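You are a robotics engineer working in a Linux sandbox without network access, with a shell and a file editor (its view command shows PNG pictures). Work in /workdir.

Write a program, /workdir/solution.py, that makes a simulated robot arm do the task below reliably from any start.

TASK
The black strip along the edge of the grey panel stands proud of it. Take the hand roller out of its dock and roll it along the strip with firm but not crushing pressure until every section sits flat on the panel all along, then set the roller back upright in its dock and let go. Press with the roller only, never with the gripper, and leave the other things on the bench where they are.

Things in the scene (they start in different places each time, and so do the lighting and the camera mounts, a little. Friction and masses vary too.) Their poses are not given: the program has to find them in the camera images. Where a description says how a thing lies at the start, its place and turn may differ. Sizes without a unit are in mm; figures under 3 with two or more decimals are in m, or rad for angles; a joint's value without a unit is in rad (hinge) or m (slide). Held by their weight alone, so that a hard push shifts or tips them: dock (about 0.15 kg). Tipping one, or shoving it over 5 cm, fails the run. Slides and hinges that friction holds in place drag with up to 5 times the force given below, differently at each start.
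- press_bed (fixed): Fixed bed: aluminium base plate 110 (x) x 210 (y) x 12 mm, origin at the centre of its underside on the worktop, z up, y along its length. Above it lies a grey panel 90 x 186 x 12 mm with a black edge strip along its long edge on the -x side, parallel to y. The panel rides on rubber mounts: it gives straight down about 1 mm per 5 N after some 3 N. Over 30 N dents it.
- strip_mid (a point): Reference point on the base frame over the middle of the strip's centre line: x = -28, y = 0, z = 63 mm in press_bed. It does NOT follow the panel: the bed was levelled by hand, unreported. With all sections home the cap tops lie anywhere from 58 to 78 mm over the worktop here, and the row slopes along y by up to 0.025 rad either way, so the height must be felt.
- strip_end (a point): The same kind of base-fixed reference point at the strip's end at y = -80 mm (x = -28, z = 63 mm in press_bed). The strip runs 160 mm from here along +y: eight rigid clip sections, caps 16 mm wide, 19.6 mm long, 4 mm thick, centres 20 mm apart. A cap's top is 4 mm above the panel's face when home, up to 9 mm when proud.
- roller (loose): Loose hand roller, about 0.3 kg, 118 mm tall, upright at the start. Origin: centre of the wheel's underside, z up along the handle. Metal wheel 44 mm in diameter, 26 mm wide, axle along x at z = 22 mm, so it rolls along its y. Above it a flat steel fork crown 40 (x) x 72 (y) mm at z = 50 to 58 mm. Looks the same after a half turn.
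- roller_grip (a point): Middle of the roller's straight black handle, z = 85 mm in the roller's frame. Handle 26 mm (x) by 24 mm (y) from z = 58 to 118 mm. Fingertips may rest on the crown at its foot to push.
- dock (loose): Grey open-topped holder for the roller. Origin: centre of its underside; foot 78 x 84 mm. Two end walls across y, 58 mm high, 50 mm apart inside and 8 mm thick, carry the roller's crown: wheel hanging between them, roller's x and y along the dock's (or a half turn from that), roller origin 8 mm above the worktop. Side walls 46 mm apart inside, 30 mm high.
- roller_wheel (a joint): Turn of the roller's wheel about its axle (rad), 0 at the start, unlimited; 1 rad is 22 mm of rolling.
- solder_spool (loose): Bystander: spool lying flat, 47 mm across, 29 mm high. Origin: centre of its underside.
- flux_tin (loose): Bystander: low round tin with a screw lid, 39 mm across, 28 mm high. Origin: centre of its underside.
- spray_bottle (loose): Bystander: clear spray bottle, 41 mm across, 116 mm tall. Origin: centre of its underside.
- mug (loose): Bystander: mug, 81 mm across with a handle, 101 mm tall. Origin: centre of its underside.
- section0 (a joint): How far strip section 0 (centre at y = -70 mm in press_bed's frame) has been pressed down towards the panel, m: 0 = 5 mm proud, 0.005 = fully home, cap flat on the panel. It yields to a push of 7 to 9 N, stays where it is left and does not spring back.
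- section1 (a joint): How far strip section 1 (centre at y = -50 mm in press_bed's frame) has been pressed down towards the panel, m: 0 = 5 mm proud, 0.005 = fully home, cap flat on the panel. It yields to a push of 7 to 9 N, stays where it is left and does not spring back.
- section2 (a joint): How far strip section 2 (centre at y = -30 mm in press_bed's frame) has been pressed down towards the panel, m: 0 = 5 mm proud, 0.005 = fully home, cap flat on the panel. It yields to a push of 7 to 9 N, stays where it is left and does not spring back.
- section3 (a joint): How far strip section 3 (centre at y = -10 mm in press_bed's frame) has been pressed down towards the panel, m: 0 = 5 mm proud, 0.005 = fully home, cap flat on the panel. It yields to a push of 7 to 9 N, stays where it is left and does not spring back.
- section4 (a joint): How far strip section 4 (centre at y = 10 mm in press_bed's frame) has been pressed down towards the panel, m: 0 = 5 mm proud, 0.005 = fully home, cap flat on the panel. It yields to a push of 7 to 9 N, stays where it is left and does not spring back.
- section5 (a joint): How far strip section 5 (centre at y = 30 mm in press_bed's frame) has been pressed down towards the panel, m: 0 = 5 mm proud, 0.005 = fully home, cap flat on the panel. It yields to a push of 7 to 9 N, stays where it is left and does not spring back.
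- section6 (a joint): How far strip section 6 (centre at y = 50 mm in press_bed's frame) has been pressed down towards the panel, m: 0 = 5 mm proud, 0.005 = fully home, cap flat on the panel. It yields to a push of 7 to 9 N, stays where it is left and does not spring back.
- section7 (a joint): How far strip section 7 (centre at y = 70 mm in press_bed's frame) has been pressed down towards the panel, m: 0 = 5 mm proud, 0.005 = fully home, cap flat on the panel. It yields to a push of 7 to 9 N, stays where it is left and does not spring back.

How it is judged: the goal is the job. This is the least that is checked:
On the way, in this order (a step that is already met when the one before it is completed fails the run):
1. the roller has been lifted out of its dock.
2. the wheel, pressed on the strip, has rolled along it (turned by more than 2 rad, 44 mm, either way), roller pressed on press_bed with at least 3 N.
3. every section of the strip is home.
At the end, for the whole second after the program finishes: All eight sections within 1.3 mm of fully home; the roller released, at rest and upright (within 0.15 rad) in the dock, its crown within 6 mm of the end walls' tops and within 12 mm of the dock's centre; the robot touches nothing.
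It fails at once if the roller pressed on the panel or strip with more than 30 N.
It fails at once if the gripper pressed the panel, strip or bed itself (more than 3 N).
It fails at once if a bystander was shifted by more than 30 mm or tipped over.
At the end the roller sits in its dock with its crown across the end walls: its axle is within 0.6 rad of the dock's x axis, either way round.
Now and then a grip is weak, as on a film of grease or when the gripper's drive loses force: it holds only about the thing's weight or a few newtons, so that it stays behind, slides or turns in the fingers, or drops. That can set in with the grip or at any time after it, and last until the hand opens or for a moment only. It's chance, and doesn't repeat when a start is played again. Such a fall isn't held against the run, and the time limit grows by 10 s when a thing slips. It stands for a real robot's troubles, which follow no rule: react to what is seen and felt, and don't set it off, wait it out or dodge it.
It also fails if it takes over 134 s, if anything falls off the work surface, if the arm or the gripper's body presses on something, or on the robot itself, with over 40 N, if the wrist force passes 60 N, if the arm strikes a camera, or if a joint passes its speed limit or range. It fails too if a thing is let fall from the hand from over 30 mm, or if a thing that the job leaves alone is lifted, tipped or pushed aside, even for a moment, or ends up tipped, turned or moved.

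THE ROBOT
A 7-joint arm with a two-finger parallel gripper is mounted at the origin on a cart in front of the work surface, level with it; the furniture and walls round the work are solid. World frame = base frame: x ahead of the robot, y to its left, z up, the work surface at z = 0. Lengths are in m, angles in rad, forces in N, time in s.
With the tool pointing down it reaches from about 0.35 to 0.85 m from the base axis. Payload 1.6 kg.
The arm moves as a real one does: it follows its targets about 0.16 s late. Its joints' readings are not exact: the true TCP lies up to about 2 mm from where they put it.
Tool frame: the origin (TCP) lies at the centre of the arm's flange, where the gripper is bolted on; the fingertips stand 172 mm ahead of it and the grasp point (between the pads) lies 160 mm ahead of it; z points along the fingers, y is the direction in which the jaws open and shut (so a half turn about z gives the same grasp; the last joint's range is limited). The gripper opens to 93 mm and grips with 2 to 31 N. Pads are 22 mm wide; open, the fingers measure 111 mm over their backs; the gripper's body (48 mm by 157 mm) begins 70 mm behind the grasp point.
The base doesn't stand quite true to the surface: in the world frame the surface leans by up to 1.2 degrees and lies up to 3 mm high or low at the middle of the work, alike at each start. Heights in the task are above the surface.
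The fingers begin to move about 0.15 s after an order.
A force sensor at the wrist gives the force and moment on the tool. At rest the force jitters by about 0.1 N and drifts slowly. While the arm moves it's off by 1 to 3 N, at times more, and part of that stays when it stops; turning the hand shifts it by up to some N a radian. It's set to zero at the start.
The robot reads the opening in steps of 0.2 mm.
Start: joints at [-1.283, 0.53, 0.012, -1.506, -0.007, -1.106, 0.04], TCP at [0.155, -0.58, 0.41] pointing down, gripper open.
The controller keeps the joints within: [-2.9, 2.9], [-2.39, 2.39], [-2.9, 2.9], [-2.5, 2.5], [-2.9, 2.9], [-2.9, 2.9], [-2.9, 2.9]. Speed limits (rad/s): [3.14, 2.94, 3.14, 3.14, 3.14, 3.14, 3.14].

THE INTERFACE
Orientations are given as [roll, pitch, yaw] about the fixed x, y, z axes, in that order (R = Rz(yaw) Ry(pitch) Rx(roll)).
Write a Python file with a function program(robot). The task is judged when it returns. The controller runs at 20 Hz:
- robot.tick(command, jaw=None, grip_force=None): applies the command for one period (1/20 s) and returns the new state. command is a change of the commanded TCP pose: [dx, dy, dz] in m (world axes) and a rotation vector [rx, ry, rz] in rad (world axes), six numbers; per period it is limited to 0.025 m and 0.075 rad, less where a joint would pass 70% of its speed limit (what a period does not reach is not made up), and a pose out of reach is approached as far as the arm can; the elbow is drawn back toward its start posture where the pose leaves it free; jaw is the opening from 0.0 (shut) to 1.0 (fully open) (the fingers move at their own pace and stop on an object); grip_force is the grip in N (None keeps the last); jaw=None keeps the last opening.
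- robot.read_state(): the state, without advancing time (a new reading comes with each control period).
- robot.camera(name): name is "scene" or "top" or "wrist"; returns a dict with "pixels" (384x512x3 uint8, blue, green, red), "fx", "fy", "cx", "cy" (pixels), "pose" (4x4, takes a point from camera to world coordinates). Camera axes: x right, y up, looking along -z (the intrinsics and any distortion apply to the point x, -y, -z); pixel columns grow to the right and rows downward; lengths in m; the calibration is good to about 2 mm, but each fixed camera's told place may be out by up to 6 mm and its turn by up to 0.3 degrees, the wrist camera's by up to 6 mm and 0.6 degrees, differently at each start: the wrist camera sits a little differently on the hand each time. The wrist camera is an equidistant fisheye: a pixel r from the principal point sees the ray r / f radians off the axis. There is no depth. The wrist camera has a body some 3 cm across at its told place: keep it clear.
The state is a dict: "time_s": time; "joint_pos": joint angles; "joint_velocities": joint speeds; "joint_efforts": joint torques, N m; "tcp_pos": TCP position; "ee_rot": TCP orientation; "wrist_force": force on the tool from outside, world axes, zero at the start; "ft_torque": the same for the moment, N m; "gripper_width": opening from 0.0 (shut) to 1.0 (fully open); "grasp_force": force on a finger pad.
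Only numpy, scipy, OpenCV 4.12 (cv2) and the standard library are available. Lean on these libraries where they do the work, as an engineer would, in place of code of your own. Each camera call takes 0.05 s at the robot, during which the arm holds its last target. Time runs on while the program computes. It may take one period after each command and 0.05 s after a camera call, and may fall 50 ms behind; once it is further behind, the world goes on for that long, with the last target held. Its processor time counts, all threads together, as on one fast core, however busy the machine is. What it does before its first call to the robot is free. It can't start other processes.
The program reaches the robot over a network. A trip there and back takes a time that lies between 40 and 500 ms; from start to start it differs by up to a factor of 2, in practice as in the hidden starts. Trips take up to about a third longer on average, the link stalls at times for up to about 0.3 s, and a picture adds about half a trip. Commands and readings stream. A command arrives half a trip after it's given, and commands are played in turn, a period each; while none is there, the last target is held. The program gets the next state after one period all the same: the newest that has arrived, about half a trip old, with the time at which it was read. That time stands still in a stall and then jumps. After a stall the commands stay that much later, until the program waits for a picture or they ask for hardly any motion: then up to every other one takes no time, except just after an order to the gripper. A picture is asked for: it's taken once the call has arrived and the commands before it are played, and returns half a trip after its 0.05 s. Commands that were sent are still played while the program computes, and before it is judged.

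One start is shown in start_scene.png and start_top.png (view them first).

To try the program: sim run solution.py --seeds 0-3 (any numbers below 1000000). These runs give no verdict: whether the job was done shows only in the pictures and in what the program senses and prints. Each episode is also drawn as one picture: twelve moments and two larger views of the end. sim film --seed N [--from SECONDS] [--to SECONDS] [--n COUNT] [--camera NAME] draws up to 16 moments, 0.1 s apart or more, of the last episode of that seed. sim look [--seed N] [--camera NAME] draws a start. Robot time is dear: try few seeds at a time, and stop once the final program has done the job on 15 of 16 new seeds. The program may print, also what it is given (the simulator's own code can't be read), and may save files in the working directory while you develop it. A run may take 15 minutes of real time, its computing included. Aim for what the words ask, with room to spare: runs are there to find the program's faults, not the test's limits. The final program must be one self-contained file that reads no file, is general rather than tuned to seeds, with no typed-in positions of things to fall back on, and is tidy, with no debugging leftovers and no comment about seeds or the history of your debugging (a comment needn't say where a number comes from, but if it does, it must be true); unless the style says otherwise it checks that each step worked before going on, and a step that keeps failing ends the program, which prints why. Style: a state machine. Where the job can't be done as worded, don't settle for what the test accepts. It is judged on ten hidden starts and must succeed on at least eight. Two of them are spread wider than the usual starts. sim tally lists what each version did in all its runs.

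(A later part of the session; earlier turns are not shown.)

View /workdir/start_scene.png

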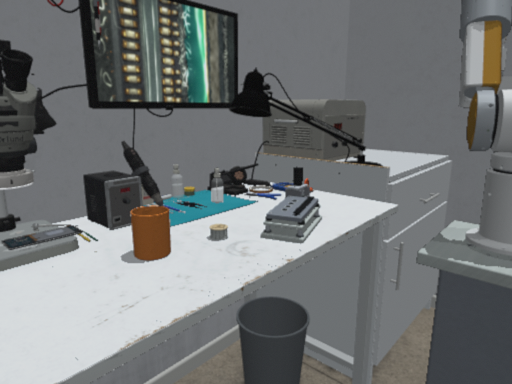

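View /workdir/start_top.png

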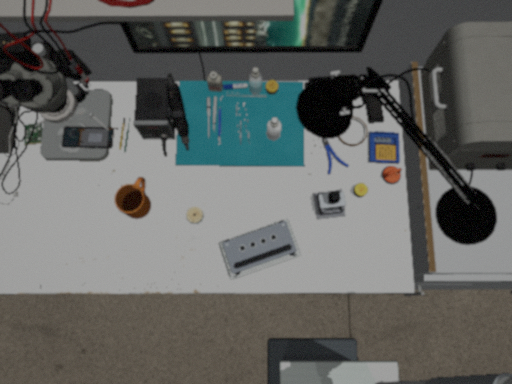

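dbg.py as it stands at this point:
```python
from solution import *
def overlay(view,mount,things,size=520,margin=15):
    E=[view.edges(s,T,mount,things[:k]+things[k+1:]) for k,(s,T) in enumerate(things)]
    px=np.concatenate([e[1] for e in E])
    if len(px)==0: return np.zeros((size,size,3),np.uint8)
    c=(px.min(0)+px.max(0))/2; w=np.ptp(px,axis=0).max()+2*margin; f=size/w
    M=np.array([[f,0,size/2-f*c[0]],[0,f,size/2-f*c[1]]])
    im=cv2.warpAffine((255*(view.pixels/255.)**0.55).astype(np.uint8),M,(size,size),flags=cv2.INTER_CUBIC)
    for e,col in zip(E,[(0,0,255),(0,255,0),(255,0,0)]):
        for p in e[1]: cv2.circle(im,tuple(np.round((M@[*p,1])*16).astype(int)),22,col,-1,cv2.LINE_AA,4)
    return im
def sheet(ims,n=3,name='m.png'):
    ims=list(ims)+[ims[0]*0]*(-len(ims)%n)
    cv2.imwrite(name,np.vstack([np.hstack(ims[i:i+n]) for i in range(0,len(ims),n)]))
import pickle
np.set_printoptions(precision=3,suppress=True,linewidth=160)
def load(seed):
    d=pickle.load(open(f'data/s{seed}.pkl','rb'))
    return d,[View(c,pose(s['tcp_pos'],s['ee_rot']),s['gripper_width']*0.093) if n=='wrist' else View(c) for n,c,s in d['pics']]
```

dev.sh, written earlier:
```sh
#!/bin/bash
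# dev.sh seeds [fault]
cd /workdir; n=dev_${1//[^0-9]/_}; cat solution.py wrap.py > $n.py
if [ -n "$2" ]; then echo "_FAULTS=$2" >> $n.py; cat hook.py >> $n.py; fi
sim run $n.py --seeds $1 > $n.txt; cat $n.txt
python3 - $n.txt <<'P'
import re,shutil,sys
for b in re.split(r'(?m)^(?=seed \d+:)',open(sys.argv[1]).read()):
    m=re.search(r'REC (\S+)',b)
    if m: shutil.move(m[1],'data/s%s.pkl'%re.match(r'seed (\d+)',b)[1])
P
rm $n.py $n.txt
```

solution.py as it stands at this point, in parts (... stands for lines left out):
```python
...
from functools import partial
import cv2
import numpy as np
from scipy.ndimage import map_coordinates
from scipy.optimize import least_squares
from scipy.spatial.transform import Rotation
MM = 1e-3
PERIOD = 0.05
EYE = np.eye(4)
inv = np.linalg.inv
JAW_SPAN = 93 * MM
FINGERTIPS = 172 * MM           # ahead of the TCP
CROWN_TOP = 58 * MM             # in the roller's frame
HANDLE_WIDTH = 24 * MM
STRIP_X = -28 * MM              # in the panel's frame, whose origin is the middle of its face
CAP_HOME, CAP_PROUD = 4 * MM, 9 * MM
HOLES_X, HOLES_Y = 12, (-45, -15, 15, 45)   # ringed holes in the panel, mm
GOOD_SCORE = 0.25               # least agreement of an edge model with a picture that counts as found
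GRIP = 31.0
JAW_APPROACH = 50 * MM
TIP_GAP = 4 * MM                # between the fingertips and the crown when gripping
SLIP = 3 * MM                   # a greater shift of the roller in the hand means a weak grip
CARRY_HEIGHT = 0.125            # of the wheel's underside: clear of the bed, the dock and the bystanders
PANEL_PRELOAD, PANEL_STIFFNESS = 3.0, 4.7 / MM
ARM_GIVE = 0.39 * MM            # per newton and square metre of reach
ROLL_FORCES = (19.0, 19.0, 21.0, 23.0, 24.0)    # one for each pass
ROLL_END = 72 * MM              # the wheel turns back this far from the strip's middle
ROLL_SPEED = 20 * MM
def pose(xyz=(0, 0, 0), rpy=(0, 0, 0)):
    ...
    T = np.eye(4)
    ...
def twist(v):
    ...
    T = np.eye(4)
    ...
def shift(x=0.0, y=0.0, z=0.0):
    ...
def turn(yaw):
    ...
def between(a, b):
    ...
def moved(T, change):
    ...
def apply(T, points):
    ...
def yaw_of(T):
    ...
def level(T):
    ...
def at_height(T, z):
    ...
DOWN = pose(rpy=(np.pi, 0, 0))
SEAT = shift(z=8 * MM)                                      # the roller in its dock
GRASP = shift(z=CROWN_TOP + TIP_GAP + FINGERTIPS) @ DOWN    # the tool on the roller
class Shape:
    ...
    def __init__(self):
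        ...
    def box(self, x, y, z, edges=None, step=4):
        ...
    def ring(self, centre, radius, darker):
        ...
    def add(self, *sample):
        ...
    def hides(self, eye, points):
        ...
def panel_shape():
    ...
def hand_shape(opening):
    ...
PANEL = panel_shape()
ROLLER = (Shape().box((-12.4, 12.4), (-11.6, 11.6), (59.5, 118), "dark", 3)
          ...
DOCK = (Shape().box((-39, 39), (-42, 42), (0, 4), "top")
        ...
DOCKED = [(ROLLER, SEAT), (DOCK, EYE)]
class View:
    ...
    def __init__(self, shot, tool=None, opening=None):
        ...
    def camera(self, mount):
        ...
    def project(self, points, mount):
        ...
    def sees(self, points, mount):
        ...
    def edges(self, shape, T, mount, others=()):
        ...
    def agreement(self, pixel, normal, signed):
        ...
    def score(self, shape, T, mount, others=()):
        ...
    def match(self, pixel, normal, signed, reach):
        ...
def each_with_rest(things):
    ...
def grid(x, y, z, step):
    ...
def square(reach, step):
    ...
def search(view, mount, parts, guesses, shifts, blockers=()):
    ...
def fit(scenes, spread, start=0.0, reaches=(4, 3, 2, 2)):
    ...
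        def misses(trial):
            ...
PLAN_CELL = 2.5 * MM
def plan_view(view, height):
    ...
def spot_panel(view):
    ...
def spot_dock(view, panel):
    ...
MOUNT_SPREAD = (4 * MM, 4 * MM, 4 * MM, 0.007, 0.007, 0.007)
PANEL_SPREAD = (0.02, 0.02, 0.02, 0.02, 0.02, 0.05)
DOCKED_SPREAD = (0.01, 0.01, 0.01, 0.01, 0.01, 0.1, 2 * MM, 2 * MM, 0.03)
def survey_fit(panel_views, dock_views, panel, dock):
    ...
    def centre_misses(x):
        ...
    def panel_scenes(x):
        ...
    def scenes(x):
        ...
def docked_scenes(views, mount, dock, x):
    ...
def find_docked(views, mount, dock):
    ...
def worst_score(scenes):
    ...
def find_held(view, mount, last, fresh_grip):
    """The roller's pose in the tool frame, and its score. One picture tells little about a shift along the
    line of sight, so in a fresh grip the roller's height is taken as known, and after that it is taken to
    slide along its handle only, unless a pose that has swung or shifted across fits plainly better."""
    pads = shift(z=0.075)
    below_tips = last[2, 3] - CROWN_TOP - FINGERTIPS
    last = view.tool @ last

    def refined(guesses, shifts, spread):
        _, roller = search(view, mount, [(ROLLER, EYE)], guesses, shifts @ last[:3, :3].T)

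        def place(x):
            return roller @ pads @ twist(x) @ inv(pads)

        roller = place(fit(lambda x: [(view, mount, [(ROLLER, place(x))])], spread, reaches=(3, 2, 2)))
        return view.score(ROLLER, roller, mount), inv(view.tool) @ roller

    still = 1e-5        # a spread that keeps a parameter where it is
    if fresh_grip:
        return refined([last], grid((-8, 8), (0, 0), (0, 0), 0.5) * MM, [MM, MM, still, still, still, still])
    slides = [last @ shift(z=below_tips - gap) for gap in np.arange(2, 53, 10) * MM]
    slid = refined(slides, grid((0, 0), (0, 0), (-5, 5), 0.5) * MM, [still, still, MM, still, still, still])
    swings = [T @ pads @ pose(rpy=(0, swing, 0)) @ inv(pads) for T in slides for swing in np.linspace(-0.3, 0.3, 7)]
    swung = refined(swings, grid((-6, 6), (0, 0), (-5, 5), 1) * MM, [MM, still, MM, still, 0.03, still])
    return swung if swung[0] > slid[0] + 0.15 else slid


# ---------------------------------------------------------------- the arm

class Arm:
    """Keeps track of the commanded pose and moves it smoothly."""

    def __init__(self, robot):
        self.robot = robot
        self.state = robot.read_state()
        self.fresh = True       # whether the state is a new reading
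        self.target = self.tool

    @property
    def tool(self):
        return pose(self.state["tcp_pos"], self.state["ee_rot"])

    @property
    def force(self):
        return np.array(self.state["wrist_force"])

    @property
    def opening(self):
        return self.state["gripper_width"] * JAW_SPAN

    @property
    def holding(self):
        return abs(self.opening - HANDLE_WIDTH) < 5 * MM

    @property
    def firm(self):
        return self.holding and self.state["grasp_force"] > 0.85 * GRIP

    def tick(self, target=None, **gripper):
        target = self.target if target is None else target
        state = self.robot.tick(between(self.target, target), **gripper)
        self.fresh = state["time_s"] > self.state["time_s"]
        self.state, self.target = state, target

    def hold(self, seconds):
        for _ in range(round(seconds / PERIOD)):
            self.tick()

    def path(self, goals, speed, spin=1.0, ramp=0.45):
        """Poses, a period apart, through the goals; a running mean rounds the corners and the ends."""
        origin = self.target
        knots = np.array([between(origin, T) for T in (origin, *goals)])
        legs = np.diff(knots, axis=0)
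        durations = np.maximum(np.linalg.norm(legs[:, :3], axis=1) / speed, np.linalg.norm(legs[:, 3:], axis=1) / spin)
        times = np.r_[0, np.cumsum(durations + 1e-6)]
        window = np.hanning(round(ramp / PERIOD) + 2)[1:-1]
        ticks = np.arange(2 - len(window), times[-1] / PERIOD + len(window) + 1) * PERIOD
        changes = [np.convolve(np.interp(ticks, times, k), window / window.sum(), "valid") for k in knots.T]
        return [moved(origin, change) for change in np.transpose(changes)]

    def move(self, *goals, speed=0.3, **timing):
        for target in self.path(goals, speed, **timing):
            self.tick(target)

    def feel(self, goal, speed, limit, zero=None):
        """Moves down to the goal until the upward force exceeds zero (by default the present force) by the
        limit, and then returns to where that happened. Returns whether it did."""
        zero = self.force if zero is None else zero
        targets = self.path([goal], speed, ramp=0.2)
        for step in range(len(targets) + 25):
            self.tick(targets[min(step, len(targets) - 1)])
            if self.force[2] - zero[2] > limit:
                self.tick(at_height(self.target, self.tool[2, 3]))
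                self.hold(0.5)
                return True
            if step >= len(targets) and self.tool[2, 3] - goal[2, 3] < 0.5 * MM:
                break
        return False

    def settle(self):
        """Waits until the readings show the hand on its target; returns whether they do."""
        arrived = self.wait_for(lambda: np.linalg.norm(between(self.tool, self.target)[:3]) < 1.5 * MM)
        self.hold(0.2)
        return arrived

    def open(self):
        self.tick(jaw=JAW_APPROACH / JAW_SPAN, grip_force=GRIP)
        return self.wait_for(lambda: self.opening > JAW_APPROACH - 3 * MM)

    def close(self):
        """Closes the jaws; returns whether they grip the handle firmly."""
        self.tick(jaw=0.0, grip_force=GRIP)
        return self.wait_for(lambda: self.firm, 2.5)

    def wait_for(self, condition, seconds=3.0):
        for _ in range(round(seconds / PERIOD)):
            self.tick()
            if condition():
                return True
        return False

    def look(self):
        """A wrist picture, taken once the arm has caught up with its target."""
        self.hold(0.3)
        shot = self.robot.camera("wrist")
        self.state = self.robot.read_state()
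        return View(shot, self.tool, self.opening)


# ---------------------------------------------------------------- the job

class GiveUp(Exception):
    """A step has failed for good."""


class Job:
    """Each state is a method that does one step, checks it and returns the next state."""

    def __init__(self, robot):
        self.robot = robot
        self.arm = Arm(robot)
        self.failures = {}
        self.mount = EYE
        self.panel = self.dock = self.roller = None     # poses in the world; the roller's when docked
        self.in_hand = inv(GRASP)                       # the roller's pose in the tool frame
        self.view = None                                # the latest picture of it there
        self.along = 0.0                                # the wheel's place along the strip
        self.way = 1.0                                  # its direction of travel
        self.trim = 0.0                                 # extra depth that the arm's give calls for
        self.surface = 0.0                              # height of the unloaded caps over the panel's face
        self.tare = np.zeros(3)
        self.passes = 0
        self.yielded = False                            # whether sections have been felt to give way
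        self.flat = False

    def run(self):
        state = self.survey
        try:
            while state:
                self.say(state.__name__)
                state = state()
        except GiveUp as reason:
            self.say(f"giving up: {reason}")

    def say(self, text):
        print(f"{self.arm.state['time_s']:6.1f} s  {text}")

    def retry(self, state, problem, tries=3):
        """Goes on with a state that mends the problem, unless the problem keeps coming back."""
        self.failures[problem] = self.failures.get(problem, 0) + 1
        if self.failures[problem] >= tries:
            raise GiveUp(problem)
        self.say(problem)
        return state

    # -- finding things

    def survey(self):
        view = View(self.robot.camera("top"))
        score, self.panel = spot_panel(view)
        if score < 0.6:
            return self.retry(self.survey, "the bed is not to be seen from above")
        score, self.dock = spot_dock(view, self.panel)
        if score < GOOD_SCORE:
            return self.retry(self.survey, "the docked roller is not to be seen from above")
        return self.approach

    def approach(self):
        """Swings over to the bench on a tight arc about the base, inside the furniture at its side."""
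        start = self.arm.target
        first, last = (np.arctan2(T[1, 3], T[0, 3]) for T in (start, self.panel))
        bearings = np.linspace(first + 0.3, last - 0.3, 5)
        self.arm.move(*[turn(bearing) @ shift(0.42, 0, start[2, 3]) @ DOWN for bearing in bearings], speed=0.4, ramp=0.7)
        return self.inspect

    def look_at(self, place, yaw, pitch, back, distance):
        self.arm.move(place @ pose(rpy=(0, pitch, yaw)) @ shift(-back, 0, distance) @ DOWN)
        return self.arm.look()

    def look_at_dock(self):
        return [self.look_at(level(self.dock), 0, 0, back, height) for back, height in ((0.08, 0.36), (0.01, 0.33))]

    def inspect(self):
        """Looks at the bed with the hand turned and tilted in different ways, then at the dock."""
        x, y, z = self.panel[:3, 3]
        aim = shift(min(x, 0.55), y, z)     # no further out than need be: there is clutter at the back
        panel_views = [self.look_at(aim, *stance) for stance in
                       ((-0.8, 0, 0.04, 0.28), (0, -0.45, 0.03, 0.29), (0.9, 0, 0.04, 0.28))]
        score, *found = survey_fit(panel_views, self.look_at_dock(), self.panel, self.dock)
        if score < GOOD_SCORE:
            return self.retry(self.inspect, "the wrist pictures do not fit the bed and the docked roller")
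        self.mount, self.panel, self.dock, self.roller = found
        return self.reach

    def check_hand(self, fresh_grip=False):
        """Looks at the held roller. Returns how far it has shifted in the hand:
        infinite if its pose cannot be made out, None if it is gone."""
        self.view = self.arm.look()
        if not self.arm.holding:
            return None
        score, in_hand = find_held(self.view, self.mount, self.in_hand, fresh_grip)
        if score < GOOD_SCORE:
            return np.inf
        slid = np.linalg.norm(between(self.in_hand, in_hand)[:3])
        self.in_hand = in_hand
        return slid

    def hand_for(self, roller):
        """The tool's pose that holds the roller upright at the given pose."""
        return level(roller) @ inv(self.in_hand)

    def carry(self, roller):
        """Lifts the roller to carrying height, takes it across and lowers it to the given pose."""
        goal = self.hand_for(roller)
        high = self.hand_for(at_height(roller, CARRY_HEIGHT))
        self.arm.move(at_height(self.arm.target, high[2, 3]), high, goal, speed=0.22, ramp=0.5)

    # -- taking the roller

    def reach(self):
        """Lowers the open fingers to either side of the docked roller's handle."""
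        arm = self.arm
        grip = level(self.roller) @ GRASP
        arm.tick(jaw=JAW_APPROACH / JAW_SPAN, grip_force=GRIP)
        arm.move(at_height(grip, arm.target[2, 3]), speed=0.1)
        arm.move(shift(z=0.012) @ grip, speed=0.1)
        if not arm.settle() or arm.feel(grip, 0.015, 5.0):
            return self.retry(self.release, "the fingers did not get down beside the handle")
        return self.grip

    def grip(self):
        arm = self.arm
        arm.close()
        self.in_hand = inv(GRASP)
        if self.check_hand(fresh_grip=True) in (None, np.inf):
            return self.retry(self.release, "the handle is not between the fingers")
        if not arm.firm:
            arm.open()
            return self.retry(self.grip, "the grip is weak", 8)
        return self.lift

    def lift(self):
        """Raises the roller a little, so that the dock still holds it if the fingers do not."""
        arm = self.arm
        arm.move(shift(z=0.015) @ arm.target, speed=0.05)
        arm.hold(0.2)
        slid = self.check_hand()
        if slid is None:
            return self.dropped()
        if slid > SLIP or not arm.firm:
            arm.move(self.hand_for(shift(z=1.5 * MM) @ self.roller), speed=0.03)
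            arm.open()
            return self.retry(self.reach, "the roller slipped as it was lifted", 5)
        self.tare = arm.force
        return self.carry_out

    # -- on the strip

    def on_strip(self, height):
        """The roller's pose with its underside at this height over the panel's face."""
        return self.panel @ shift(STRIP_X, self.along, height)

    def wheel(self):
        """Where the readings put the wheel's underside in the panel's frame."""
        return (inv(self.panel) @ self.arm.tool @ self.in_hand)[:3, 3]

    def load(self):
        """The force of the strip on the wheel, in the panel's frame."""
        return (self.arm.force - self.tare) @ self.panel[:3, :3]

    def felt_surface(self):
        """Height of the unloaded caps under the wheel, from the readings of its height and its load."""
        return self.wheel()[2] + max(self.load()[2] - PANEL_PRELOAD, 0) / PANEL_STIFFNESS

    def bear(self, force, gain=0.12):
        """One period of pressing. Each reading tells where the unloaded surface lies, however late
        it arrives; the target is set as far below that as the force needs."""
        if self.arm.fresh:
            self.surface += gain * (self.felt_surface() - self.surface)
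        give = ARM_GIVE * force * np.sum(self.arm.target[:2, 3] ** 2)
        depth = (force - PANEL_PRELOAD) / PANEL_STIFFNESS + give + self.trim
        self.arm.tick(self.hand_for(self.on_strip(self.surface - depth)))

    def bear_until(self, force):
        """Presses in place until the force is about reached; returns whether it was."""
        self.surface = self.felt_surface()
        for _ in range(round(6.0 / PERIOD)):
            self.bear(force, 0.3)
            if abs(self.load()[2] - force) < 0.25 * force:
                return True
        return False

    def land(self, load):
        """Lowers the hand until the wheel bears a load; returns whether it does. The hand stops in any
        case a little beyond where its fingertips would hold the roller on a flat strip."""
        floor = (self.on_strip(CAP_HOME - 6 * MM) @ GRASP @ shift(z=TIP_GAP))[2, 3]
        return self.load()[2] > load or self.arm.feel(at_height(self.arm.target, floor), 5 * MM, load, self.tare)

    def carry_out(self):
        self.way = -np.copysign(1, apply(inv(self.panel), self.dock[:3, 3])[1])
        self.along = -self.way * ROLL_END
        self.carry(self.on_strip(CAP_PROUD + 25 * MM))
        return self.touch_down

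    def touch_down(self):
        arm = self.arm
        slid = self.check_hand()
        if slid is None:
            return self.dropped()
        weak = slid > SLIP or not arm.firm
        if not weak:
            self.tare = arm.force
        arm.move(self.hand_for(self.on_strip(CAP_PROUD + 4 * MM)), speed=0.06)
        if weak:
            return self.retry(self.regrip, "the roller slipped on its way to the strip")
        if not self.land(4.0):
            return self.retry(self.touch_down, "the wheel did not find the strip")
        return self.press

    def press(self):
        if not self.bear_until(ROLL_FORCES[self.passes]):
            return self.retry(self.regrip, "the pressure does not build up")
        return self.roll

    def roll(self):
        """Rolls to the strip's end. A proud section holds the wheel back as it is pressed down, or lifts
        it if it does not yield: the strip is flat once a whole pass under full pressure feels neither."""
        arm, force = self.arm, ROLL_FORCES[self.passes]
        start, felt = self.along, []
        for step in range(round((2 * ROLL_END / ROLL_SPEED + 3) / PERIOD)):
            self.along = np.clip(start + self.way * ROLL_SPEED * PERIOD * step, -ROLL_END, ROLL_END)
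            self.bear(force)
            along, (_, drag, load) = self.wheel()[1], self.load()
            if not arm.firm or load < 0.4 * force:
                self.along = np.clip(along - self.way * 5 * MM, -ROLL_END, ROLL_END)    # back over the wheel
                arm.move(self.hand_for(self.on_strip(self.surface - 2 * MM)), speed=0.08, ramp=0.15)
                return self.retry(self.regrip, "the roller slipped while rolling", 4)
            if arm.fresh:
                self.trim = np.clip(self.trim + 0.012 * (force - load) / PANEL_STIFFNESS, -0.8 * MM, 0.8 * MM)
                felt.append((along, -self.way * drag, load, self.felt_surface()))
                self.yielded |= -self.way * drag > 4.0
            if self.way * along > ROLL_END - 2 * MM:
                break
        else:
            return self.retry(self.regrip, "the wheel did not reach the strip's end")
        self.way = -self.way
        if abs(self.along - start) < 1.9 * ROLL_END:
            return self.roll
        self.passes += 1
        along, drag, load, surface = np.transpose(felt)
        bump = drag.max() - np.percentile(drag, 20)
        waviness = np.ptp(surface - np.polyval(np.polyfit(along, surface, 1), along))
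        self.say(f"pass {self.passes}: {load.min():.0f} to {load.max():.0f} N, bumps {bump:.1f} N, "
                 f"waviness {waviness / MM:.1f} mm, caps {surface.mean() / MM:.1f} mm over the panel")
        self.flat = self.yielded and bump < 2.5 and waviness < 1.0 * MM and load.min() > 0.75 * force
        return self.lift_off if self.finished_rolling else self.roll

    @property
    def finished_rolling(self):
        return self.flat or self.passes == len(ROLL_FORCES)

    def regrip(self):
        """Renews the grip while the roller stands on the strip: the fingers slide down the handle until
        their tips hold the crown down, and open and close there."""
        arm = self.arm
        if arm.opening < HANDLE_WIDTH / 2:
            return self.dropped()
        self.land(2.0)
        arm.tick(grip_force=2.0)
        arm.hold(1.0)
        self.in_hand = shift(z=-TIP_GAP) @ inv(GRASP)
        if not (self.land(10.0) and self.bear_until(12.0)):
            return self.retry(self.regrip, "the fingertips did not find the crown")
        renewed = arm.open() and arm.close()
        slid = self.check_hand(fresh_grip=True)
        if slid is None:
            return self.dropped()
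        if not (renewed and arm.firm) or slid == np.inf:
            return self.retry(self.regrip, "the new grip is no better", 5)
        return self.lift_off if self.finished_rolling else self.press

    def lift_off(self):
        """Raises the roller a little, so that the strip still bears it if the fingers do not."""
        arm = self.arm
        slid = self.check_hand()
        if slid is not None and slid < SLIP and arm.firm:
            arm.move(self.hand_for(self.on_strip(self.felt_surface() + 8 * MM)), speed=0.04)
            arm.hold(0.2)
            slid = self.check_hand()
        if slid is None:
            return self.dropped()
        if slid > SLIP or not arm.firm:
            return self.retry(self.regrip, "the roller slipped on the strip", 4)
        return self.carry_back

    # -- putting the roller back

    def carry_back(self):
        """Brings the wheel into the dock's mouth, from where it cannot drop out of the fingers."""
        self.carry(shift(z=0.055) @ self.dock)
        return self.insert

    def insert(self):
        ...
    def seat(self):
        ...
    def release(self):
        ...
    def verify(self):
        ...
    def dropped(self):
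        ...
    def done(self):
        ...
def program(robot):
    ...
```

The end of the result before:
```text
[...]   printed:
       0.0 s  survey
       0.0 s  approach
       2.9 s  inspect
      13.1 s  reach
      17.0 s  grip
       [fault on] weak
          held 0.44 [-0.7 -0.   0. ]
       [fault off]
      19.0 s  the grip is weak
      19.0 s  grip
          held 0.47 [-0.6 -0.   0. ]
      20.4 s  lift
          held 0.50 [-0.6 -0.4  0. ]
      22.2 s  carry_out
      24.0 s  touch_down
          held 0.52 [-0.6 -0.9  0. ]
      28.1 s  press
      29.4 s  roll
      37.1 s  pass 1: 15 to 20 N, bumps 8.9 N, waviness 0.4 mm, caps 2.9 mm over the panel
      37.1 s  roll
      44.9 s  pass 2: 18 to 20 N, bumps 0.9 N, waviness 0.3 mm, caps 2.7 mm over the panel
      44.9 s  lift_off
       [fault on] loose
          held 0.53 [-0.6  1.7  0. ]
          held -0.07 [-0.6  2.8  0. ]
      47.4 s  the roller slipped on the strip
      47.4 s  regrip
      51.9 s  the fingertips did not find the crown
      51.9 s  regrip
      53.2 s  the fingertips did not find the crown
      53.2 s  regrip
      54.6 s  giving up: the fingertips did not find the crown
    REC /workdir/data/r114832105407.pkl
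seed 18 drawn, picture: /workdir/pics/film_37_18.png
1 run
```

```bash
cd /workdir; sim film --seed 18 --from 45.5 --to 51 --n 12 --camera wrist; python3 plot.py 18 42 55
```

View /workdir/pics/part_3_18.png

View /workdir/p.png

```text
picture: /workdir/pics/part_3_18.png
```

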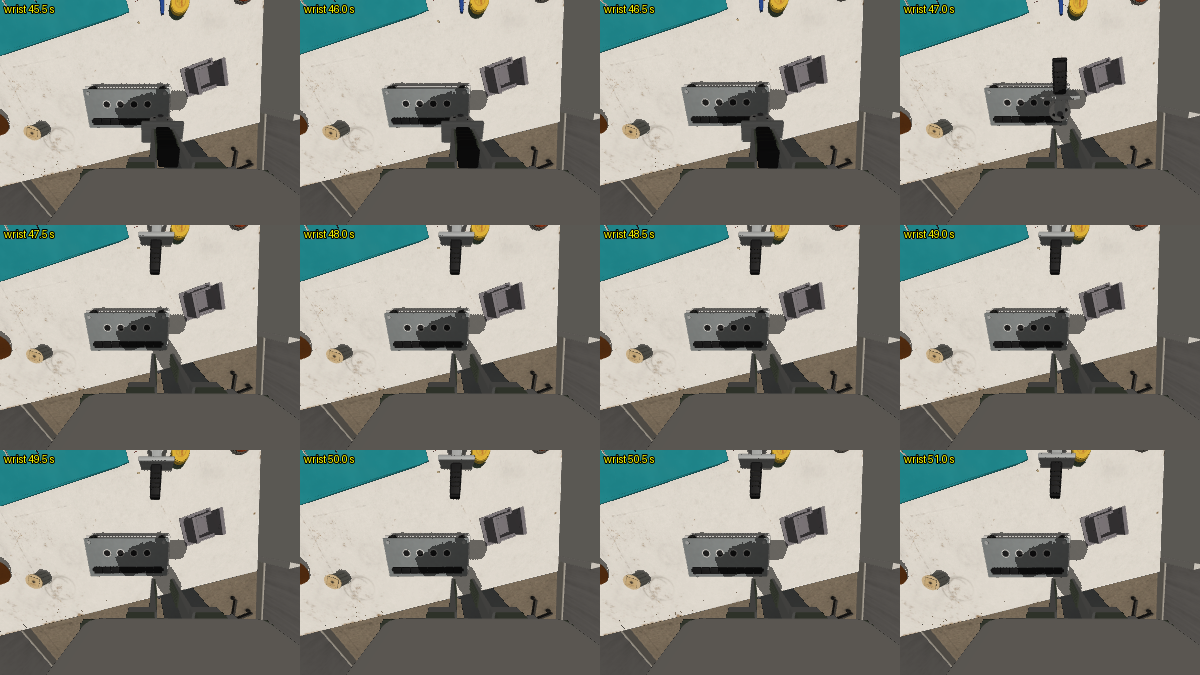

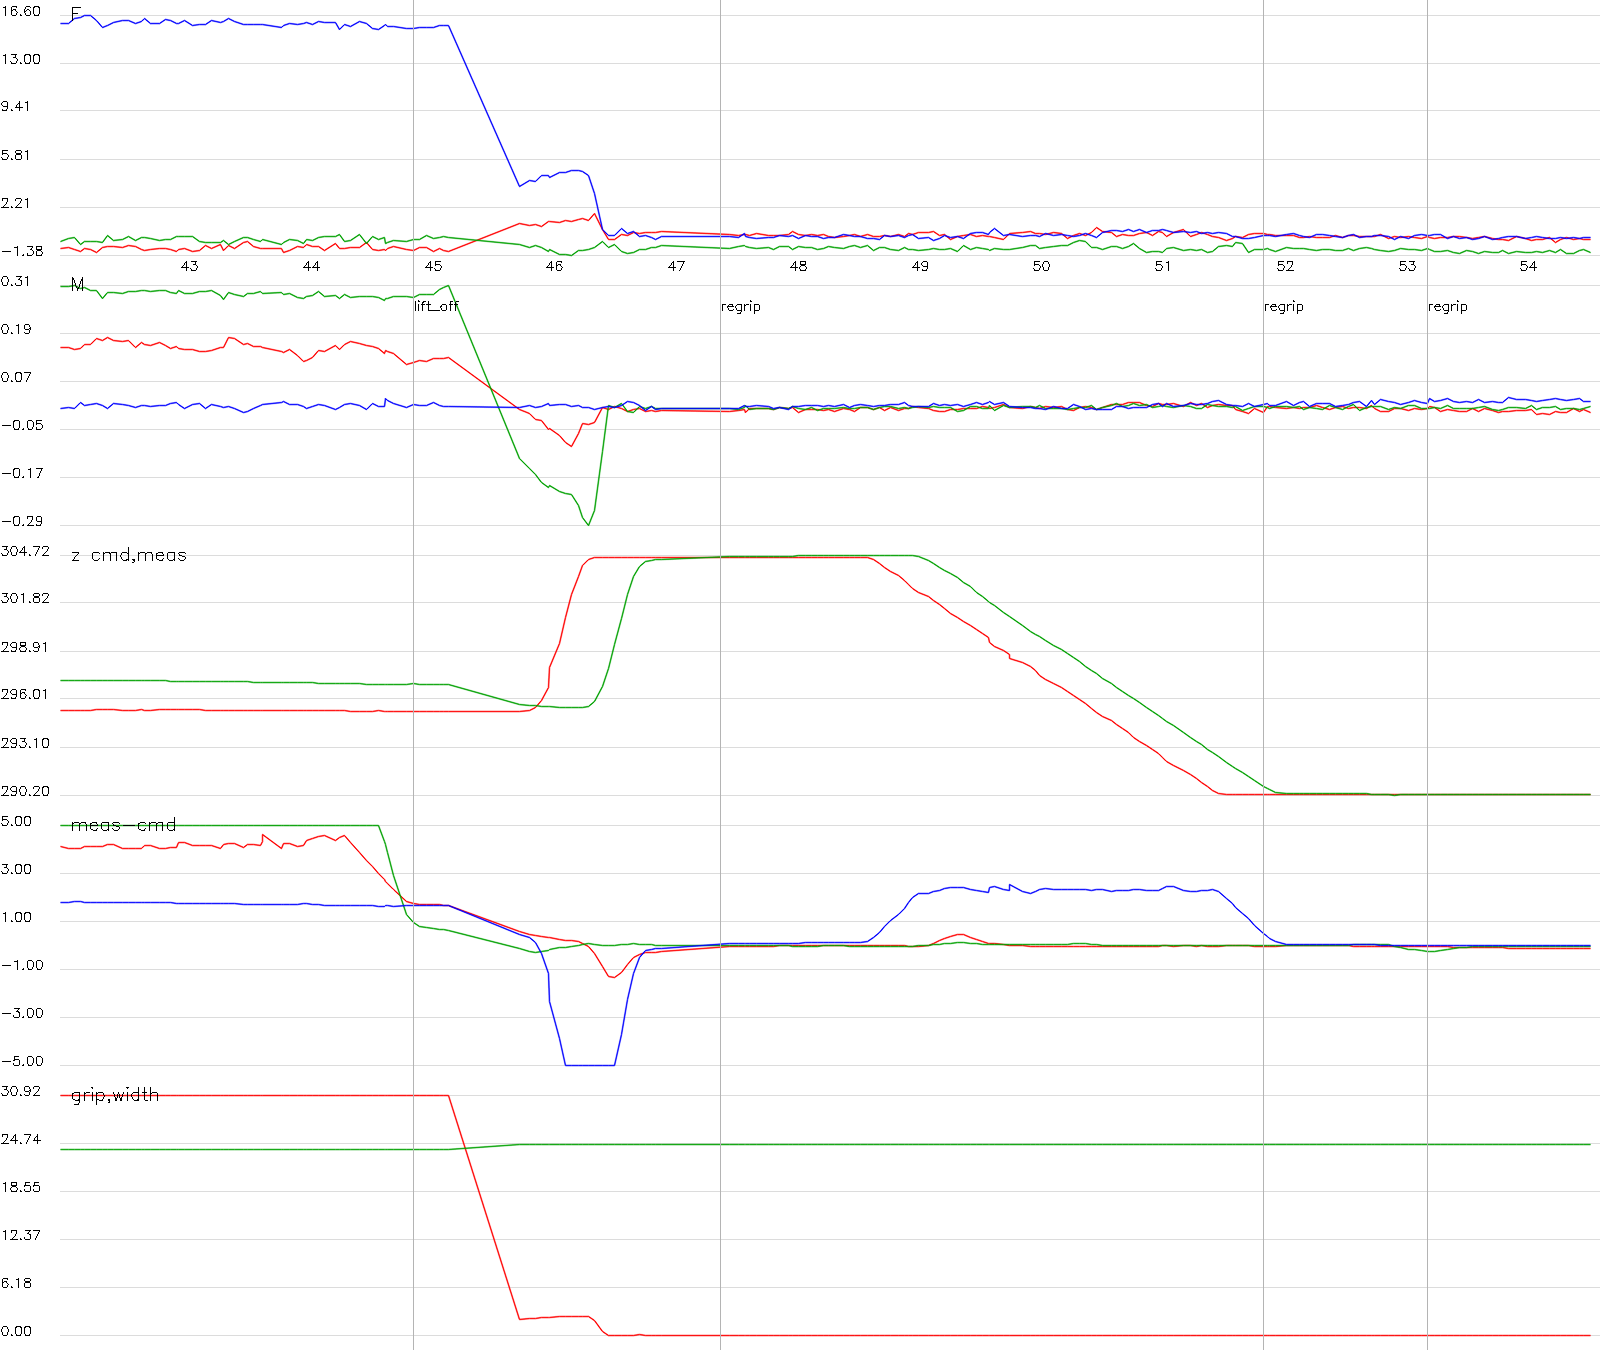

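```bash
cd /workdir; python3 - <<'E'
s=open('solution.py').read()
def sub(a,b):
    global s
    assert a in s,a
    s=s.replace(a,b)
i=s.index("    def lift_off");j=s.index("    # -- putting")
s=s[:i]+'''    def lift_off(self):
        """Raises the roller a little, so that the strip still bears it if the fingers do not."""
        arm, load = self.arm, self.load()[2]
        slid = self.check_hand()
        sound = slid is not None and slid < SLIP and arm.firm and self.load()[2] > 0.7 * load
        if sound:
            arm.move(self.hand_for(self.on_strip(self.felt_surface() + 8 * MM)), speed=0.04)
            arm.hold(0.2)
            slid = self.check_hand()
        if slid is None:
            return self.dropped()
        if not (sound and slid < SLIP and arm.firm):
            return self.retry(self.regrip, "the roller slipped on the strip", 4)
        return self.carry_back

'''+s[j:]
sub("load < 0.4 * force","load < 0.55 * force")
sub('''"""The roller's pose in the tool frame, and its score. One''','''"""A score and the roller's pose in the tool frame. One''')
sub('''        """Brings the wheel into the dock's mouth, from where it cannot drop out of the fingers."""''','''        """Brings the wheel into the dock's mouth, low enough for the handle to stay between the fingers if it slips."""''')
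open('solution.py','w').write(s)
E
cat > t9.py <<'E'
from dbg import *
for s in (18,26,42,20,46,29,25,5,8):
    d,V=load(s);J=d['job'];t=[a for a,x in d['says'] if x=='lift_off'][0]
    v=[v for v,p in zip(V,d['pics']) if p[2]['time_s']>t][0]
    P=J['panel'];_,P=search(v,J['mount'],[(PANEL,EYE)],[P],grid((-3,3),(-3,3),(-6,2),1)*MM)
    x=fit(lambda x:[(v,J['mount'],[(PANEL,P@twist(x)),(ROLLER,v.tool@J['in_hand'])])],[.003]*3+[.003]*3)
    print(s,(inv(P@twist(x))@v.tool@J['in_hand'])[:3,3]*1e3)
E
python3 t9.py; ./dev.sh 18 "[('lift_off',3,'loose')]" | tail -22
```

```text
18 [-26.34  -72.815   4.434]
26 [-26.609 -71.377   2.794]
42 [-25.374  70.268   6.122]
20 [-27.78  -71.838   2.806]
46 [-25.655  70.857   4.349]
29 [-25.666  71.314   3.183]
25 [-25.774  70.499   3.239]
5 [-26.293 -71.063   2.562]
8 [-26.827 -71.63    3.969]
      42.7 s  pass 2: 18 to 20 N, bumps 0.9 N, waviness 0.4 mm, caps 3.5 mm over the panel
      42.7 s  lift_off
       [fault on] loose
          held 0.54 [-0.5  1.1 -0. ]
      43.4 s  the roller slipped on the strip
      43.4 s  regrip
       [fault off]
          held 0.54 [ 0.6  4.  -0. ]
      48.0 s  lift_off
          held 0.52 [ 0.6  2.8 -0. ]
          held 0.53 [ 0.6  2.4 -0. ]
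      50.5 s  carry_back
      52.2 s  insert
          held 0.50 [ 0.6  2.9 -0. ]
      55.3 s  seat
      60.6 s  release
      62.3 s  verify
      65.4 s  done
      65.4 s  the strip is flat and the roller is back in its dock
    REC /workdir/data/r370973546260.pkl
seed 18 drawn, picture: /workdir/pics/film_38_18.png
1 run
```

```bash
cd /workdir; sim run solution.py --seeds 1000-1007 > f1.txt; grep -vE 's  [a-z_]+$|printed' f1.txt
```

```text
seed 1000: ran (70.21 s, 0.71 s of it while the program computed)
  peaks (forces smoothed over 0.04 s; joint_speed as a share of its limit): {'wrist_N': 20.47, 'joint_speed': 0.61}
      40.7 s  pass 1: 15 to 21 N, bumps 9.4 N, waviness 0.4 mm, caps 4.4 mm over the panel
      48.6 s  pass 2: 17 to 20 N, bumps 0.8 N, waviness 0.3 mm, caps 4.5 mm over the panel
      68.6 s  the strip is flat and the roller is back in its dock
seed 1001: ran (69.28 s, 0.8 s of it while the program computed)
  peaks (forces smoothed over 0.04 s; joint_speed as a share of its limit): {'wrist_N': 19.77, 'joint_speed': 0.51}
      40.3 s  pass 1: 15 to 21 N, bumps 9.3 N, waviness 0.9 mm, caps 4.5 mm over the panel
      48.4 s  pass 2: 17 to 19 N, bumps 1.2 N, waviness 0.4 mm, caps 4.4 mm over the panel
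      67.7 s  the strip is flat and the roller is back in its dock
seed 1002: ran (64.92 s, 0.76 s of it while the program computed)
  peaks (forces smoothed over 0.04 s; joint_speed as a share of its limit): {'wrist_N': 16.9, 'joint_speed': 0.49}
      37.2 s  pass 1: 14 to 19 N, bumps 8.7 N, waviness 0.7 mm, caps 4.9 mm over the panel
      45.1 s  pass 2: 18 to 19 N, bumps 1.0 N, waviness 0.3 mm, caps 4.7 mm over the panel
      63.4 s  the strip is flat and the roller is back in its dock
seed 1003: ran (66.91 s, 0.82 s of it while the program computed)
  peaks (forces smoothed over 0.04 s; joint_speed as a share of its limit): {'wrist_N': 19.79, 'joint_speed': 0.47}
      36.4 s  pass 1: 15 to 21 N, bumps 9.2 N, waviness 0.4 mm, caps 0.4 mm over the panel
      44.0 s  pass 2: 18 to 20 N, bumps 0.7 N, waviness 0.3 mm, caps 0.3 mm over the panel
      44.7 s  the roller slipped on the strip
      65.4 s  the strip is flat and the roller is back in its dock
seed 1004: ran (63.64 s, 0.49 s of it while the program computed)
  peaks (forces smoothed over 0.04 s; joint_speed as a share of its limit): {'wrist_N': 20.01, 'joint_speed': 0.49}
      36.5 s  pass 1: 15 to 21 N, bumps 9.1 N, waviness 1.0 mm, caps 5.2 mm over the panel
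      44.3 s  pass 2: 18 to 19 N, bumps 0.8 N, waviness 0.3 mm, caps 5.1 mm over the panel
      62.1 s  the strip is flat and the roller is back in its dock
seed 1005: ran (64.34 s, 0.67 s of it while the program computed)
  peaks (forces smoothed over 0.04 s; joint_speed as a share of its limit): {'wrist_N': 19.47, 'joint_speed': 0.48}
      36.4 s  pass 1: 15 to 21 N, bumps 8.9 N, waviness 0.9 mm, caps 5.1 mm over the panel
      44.3 s  pass 2: 19 to 20 N, bumps 0.9 N, waviness 0.3 mm, caps 5.0 mm over the panel
      62.8 s  the strip is flat and the roller is back in its dock
seed 1006: ran (69.48 s, 0.78 s of it while the program computed)
  peaks (forces smoothed over 0.04 s; joint_speed as a share of its limit): {'wrist_N': 18.19, 'joint_speed': 0.57}
      38.2 s  pass 1: 15 to 20 N, bumps 8.8 N, waviness 0.4 mm, caps -0.9 mm over the panel
      45.8 s  pass 2: 18 to 19 N, bumps 0.8 N, waviness 0.4 mm, caps -0.9 mm over the panel
      46.7 s  the roller slipped on the strip
      67.9 s  the strip is flat and the roller is back in its dock
seed 1007: ran (68.44 s, 0.71 s of it while the program computed)
  peaks (forces smoothed over 0.04 s; joint_speed as a share of its limit): {'wrist_N': 17.43, 'joint_speed': 0.58}
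      20.6 s  the grip is weak
      40.2 s  pass 1: 14 to 19 N, bumps 9.0 N, waviness 0.4 mm, caps 4.1 mm over the panel
      47.9 s  pass 2: 18 to 21 N, bumps 0.8 N, waviness 0.3 mm, caps 3.9 mm over the panel
      66.9 s  the strip is flat and the roller is back in its dock
seed 1000 drawn, picture: /workdir/pics/film_46_1000.png
seed 1001 drawn, picture: /workdir/pics/film_46_1001.png
seed 1002 drawn, picture: /workdir/pics/film_46_1002.png
seed 1003 drawn, picture: /workdir/pics/film_46_1003.png
seed 1004 drawn, picture: /workdir/pics/film_46_1004.png
seed 1005 drawn, picture: /workdir/pics/film_46_1005.png
seed 1006 drawn, picture: /workdir/pics/film_46_1006.png
seed 1007 drawn, picture: /workdir/pics/film_46_1007.png
8 run
```

```bash
cd /workdir; sim run solution.py --seeds 1008-1015 > f2.txt; grep -vE 's  [a-z_]+$|printed' f2.txt
```

```text
seed 1008: ran (70.16 s, 0.77 s of it while the program computed)
  peaks (forces smoothed over 0.04 s; joint_speed as a share of its limit): {'wrist_N': 18.72, 'joint_speed': 0.55}
      40.8 s  pass 1: 15 to 19 N, bumps 9.2 N, waviness 0.5 mm, caps 4.5 mm over the panel
      48.9 s  pass 2: 18 to 20 N, bumps 0.8 N, waviness 0.3 mm, caps 4.4 mm over the panel
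      68.6 s  the strip is flat and the roller is back in its dock
seed 1009: ran (66.73 s, 0.68 s of it while the program computed)
  peaks (forces smoothed over 0.04 s; joint_speed as a share of its limit): {'wrist_N': 17.94, 'joint_speed': 0.58}
      38.5 s  pass 1: 15 to 20 N, bumps 9.0 N, waviness 0.3 mm, caps 4.3 mm over the panel
      46.4 s  pass 2: 17 to 20 N, bumps 0.7 N, waviness 0.3 mm, caps 4.2 mm over the panel
      65.2 s  the strip is flat and the roller is back in its dock
seed 1010: ran (65.53 s, 0.68 s of it while the program computed)
  peaks (forces smoothed over 0.04 s; joint_speed as a share of its limit): {'wrist_N': 16.88, 'joint_speed': 0.58}
      38.2 s  pass 1: 15 to 19 N, bumps 9.1 N, waviness 0.4 mm, caps 4.2 mm over the panel
      46.0 s  pass 2: 18 to 19 N, bumps 1.0 N, waviness 0.3 mm, caps 4.2 mm over the panel
      63.9 s  the strip is flat and the roller is back in its dock
seed 1011: ran (64.06 s, 0.77 s of it while the program computed)
  peaks (forces smoothed over 0.04 s; joint_speed as a share of its limit): {'wrist_N': 19.94, 'joint_speed': 0.53}
      37.3 s  pass 1: 15 to 21 N, bumps 9.1 N, waviness 0.3 mm, caps 4.4 mm over the panel
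      45.2 s  pass 2: 18 to 20 N, bumps 0.9 N, waviness 0.4 mm, caps 4.3 mm over the panel
      62.5 s  the strip is flat and the roller is back in its dock
seed 1012: ran (63.88 s, 0.67 s of it while the program computed)
  peaks (forces smoothed over 0.04 s; joint_speed as a share of its limit): {'wrist_N': 18.27, 'joint_speed': 0.46}
      36.7 s  pass 1: 14 to 19 N, bumps 9.1 N, waviness 0.4 mm, caps 4.3 mm over the panel
      44.5 s  pass 2: 18 to 20 N, bumps 0.8 N, waviness 0.4 mm, caps 4.2 mm over the panel
      62.3 s  the strip is flat and the roller is back in its dock
seed 1013: ran (66.08 s, 0.68 s of it while the program computed)
  peaks (forces smoothed over 0.04 s; joint_speed as a share of its limit): {'wrist_N': 19.18, 'joint_speed': 0.49}
      38.2 s  pass 1: 15 to 20 N, bumps 9.4 N, waviness 0.8 mm, caps 4.3 mm over the panel
      46.1 s  pass 2: 18 to 19 N, bumps 0.9 N, waviness 0.3 mm, caps 4.2 mm over the panel
      64.5 s  the strip is flat and the roller is back in its dock
seed 1014: ran (62.16 s, 0.62 s of it while the program computed)
  peaks (forces smoothed over 0.04 s; joint_speed as a share of its limit): {'wrist_N': 16.53, 'joint_speed': 0.5}
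      36.1 s  pass 1: 15 to 19 N, bumps 8.8 N, waviness 0.4 mm, caps 4.7 mm over the panel
      43.9 s  pass 2: 18 to 19 N, bumps 0.6 N, waviness 0.3 mm, caps 4.5 mm over the panel
      60.6 s  the strip is flat and the roller is back in its dock
seed 1015: ran (62.13 s, 0.74 s of it while the program computed)
  peaks (forces smoothed over 0.04 s; joint_speed as a share of its limit): {'wrist_N': 19.35, 'joint_speed': 0.45}
      35.6 s  pass 1: 14 to 21 N, bumps 9.0 N, waviness 0.5 mm, caps 3.3 mm over the panel
      43.4 s  pass 2: 18 to 19 N, bumps 1.0 N, waviness 0.4 mm, caps 3.2 mm over the panel
      60.6 s  the strip is flat and the roller is back in its dock
seed 1008 drawn, picture: /workdir/pics/film_54_1008.png
seed 1009 drawn, picture: /workdir/pics/film_54_1009.png
seed 1010 drawn, picture: /workdir/pics/film_54_1010.png
seed 1011 drawn, picture: /workdir/pics/film_54_1011.png
seed 1012 drawn, picture: /workdir/pics/film_54_1012.png
seed 1013 drawn, picture: /workdir/pics/film_54_1013.png
seed 1014 drawn, picture: /workdir/pics/film_54_1014.png
seed 1015 drawn, picture: /workdir/pics/film_54_1015.png
8 run
```

```bash
cd /workdir; python3 -c "
import cv2,numpy as np,glob
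c=[]
for s in range(1000,1016):
    i=cv2.imread(glob.glob(f'pics/film_*_{s}.png')[0])
    c.append(np.hstack([cv2.resize(i[800:1000,200:420],(248,225)),i[450:675,960:1200]]))
cv2.imwrite('m.png',np.vstack([np.hstack(c[k:k+4]) for k in range(0,16,4)]))"; sim tally | tail -30; grep -nE "DBG|seed|open\(.*['\"]" solution.py; python3 -m pyflakes solution.py 2>/dev/null; wc -l solution.py
```

View /workdir/m.png

```text
versions 1-10: 19 runs
version 11, dev_14.py: 1 runs, on seeds 14; peak wrist force 55 N, highest fall 26 mm, largest shift of a thing to be left alone 0 mm
version 12, dev_16.py: 1 runs, on seeds 16; peak wrist force 4 N, highest fall 81 mm, largest shift of a thing to be left alone 0 mm
version 13, dev_15.py: 2 runs, on seeds 15,27; peak wrist force 5 N, highest fall 68 mm, largest shift of a thing to be left alone 0 mm
version 14, dev_21.py: 8 runs, on seeds 20-21,25-26,29,37,42,46; peak wrist force 20 N, highest fall 0 mm, largest shift of a thing to be left alone 0 mm
version 15, dev_16.py: 1 runs, on seeds 16; peak wrist force 4 N, highest fall 77 mm, largest shift of a thing to be left alone 0 mm
version 16, dev_27.py: 1 runs, on seeds 27; peak wrist force 6 N, highest fall 61 mm, largest shift of a thing to be left alone 0 mm
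version 17, dev_16.py: 1 runs, on seeds 16; peak wrist force 6 N, highest fall 72 mm, largest shift of a thing to be left alone 0 mm
version 18, dev_27.py: 1 runs, on seeds 27; peak wrist force 4 N, highest fall 70 mm, largest shift of a thing to be left alone 0 mm
version 19, dev_18.py: 1 runs, on seeds 18; peak wrist force 19 N, highest fall 82 mm, largest shift of a thing to be left alone 5 mm
version 20, dev_17.py: 1 runs, on seeds 17; peak wrist force 19 N, highest fall 5 mm, largest shift of a thing to be left alone 0 mm
version 21, dev_18.py: 1 runs, on seeds 18; peak wrist force 19 N, highest fall 0 mm, largest shift of a thing to be left alone 0 mm
version 22, solution.py as it stands: 16 runs, on seeds 1000-1015; peak wrist force 20 N, highest fall 0 mm, largest shift of a thing to be left alone 0 mm
906 solution.py
```

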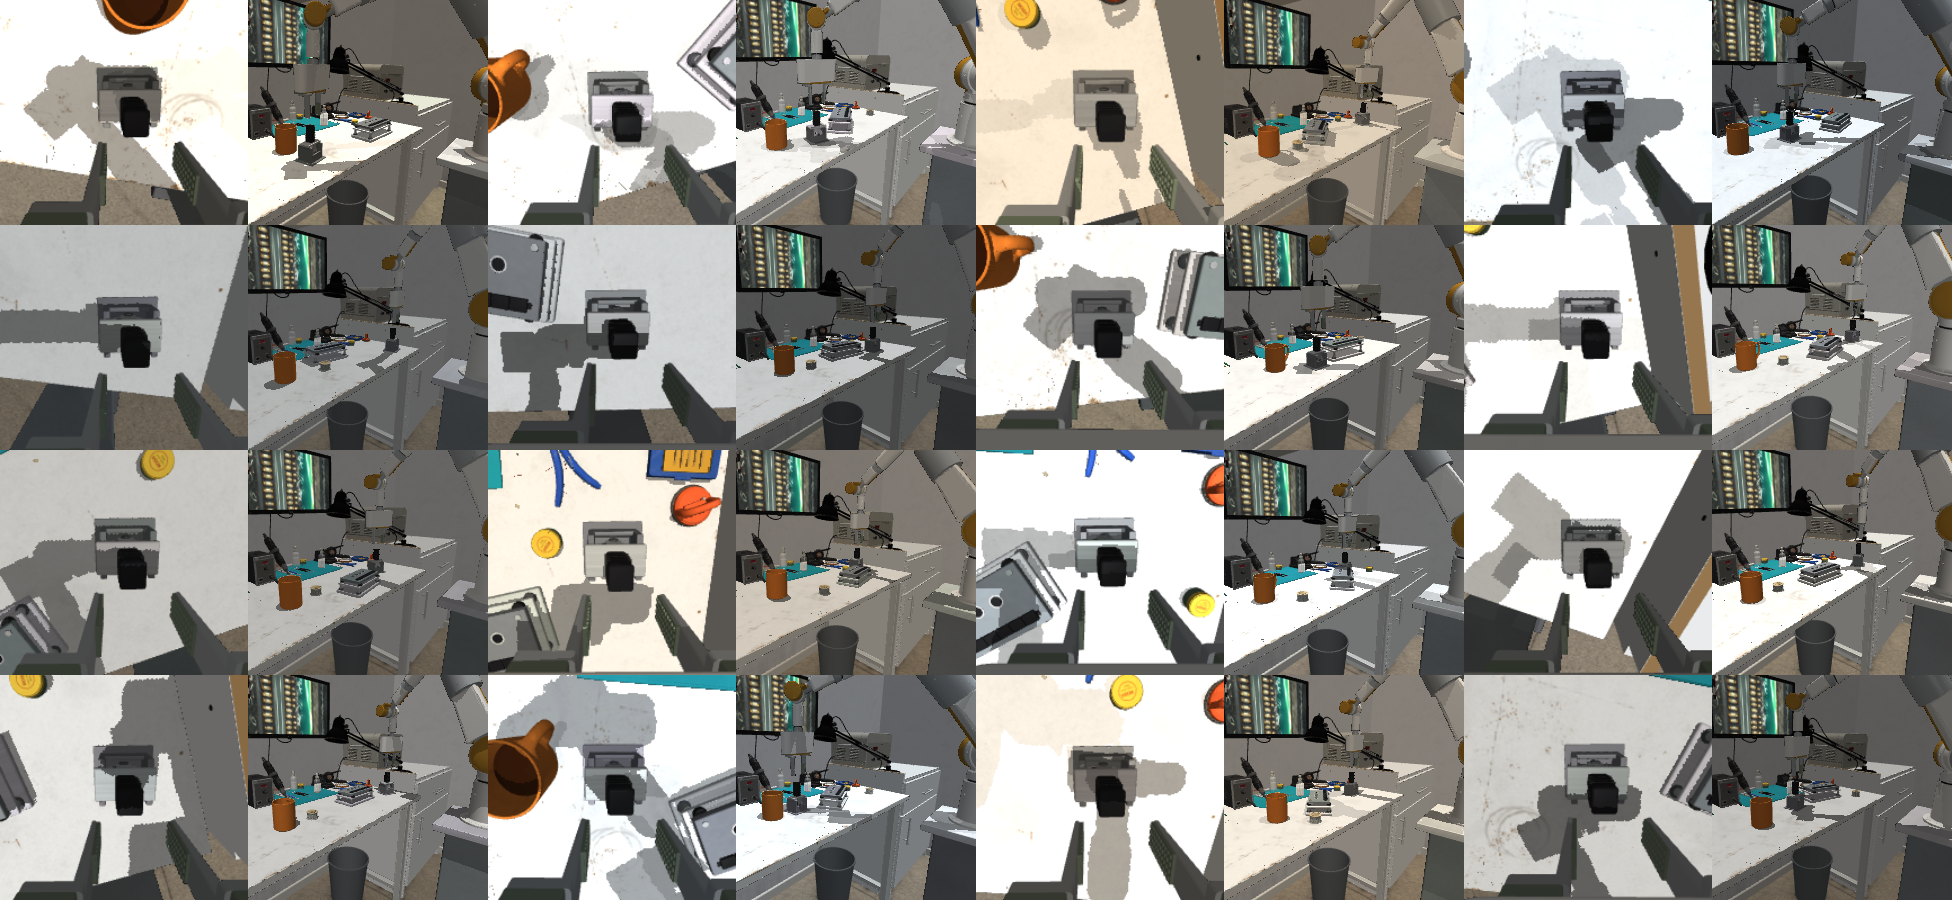

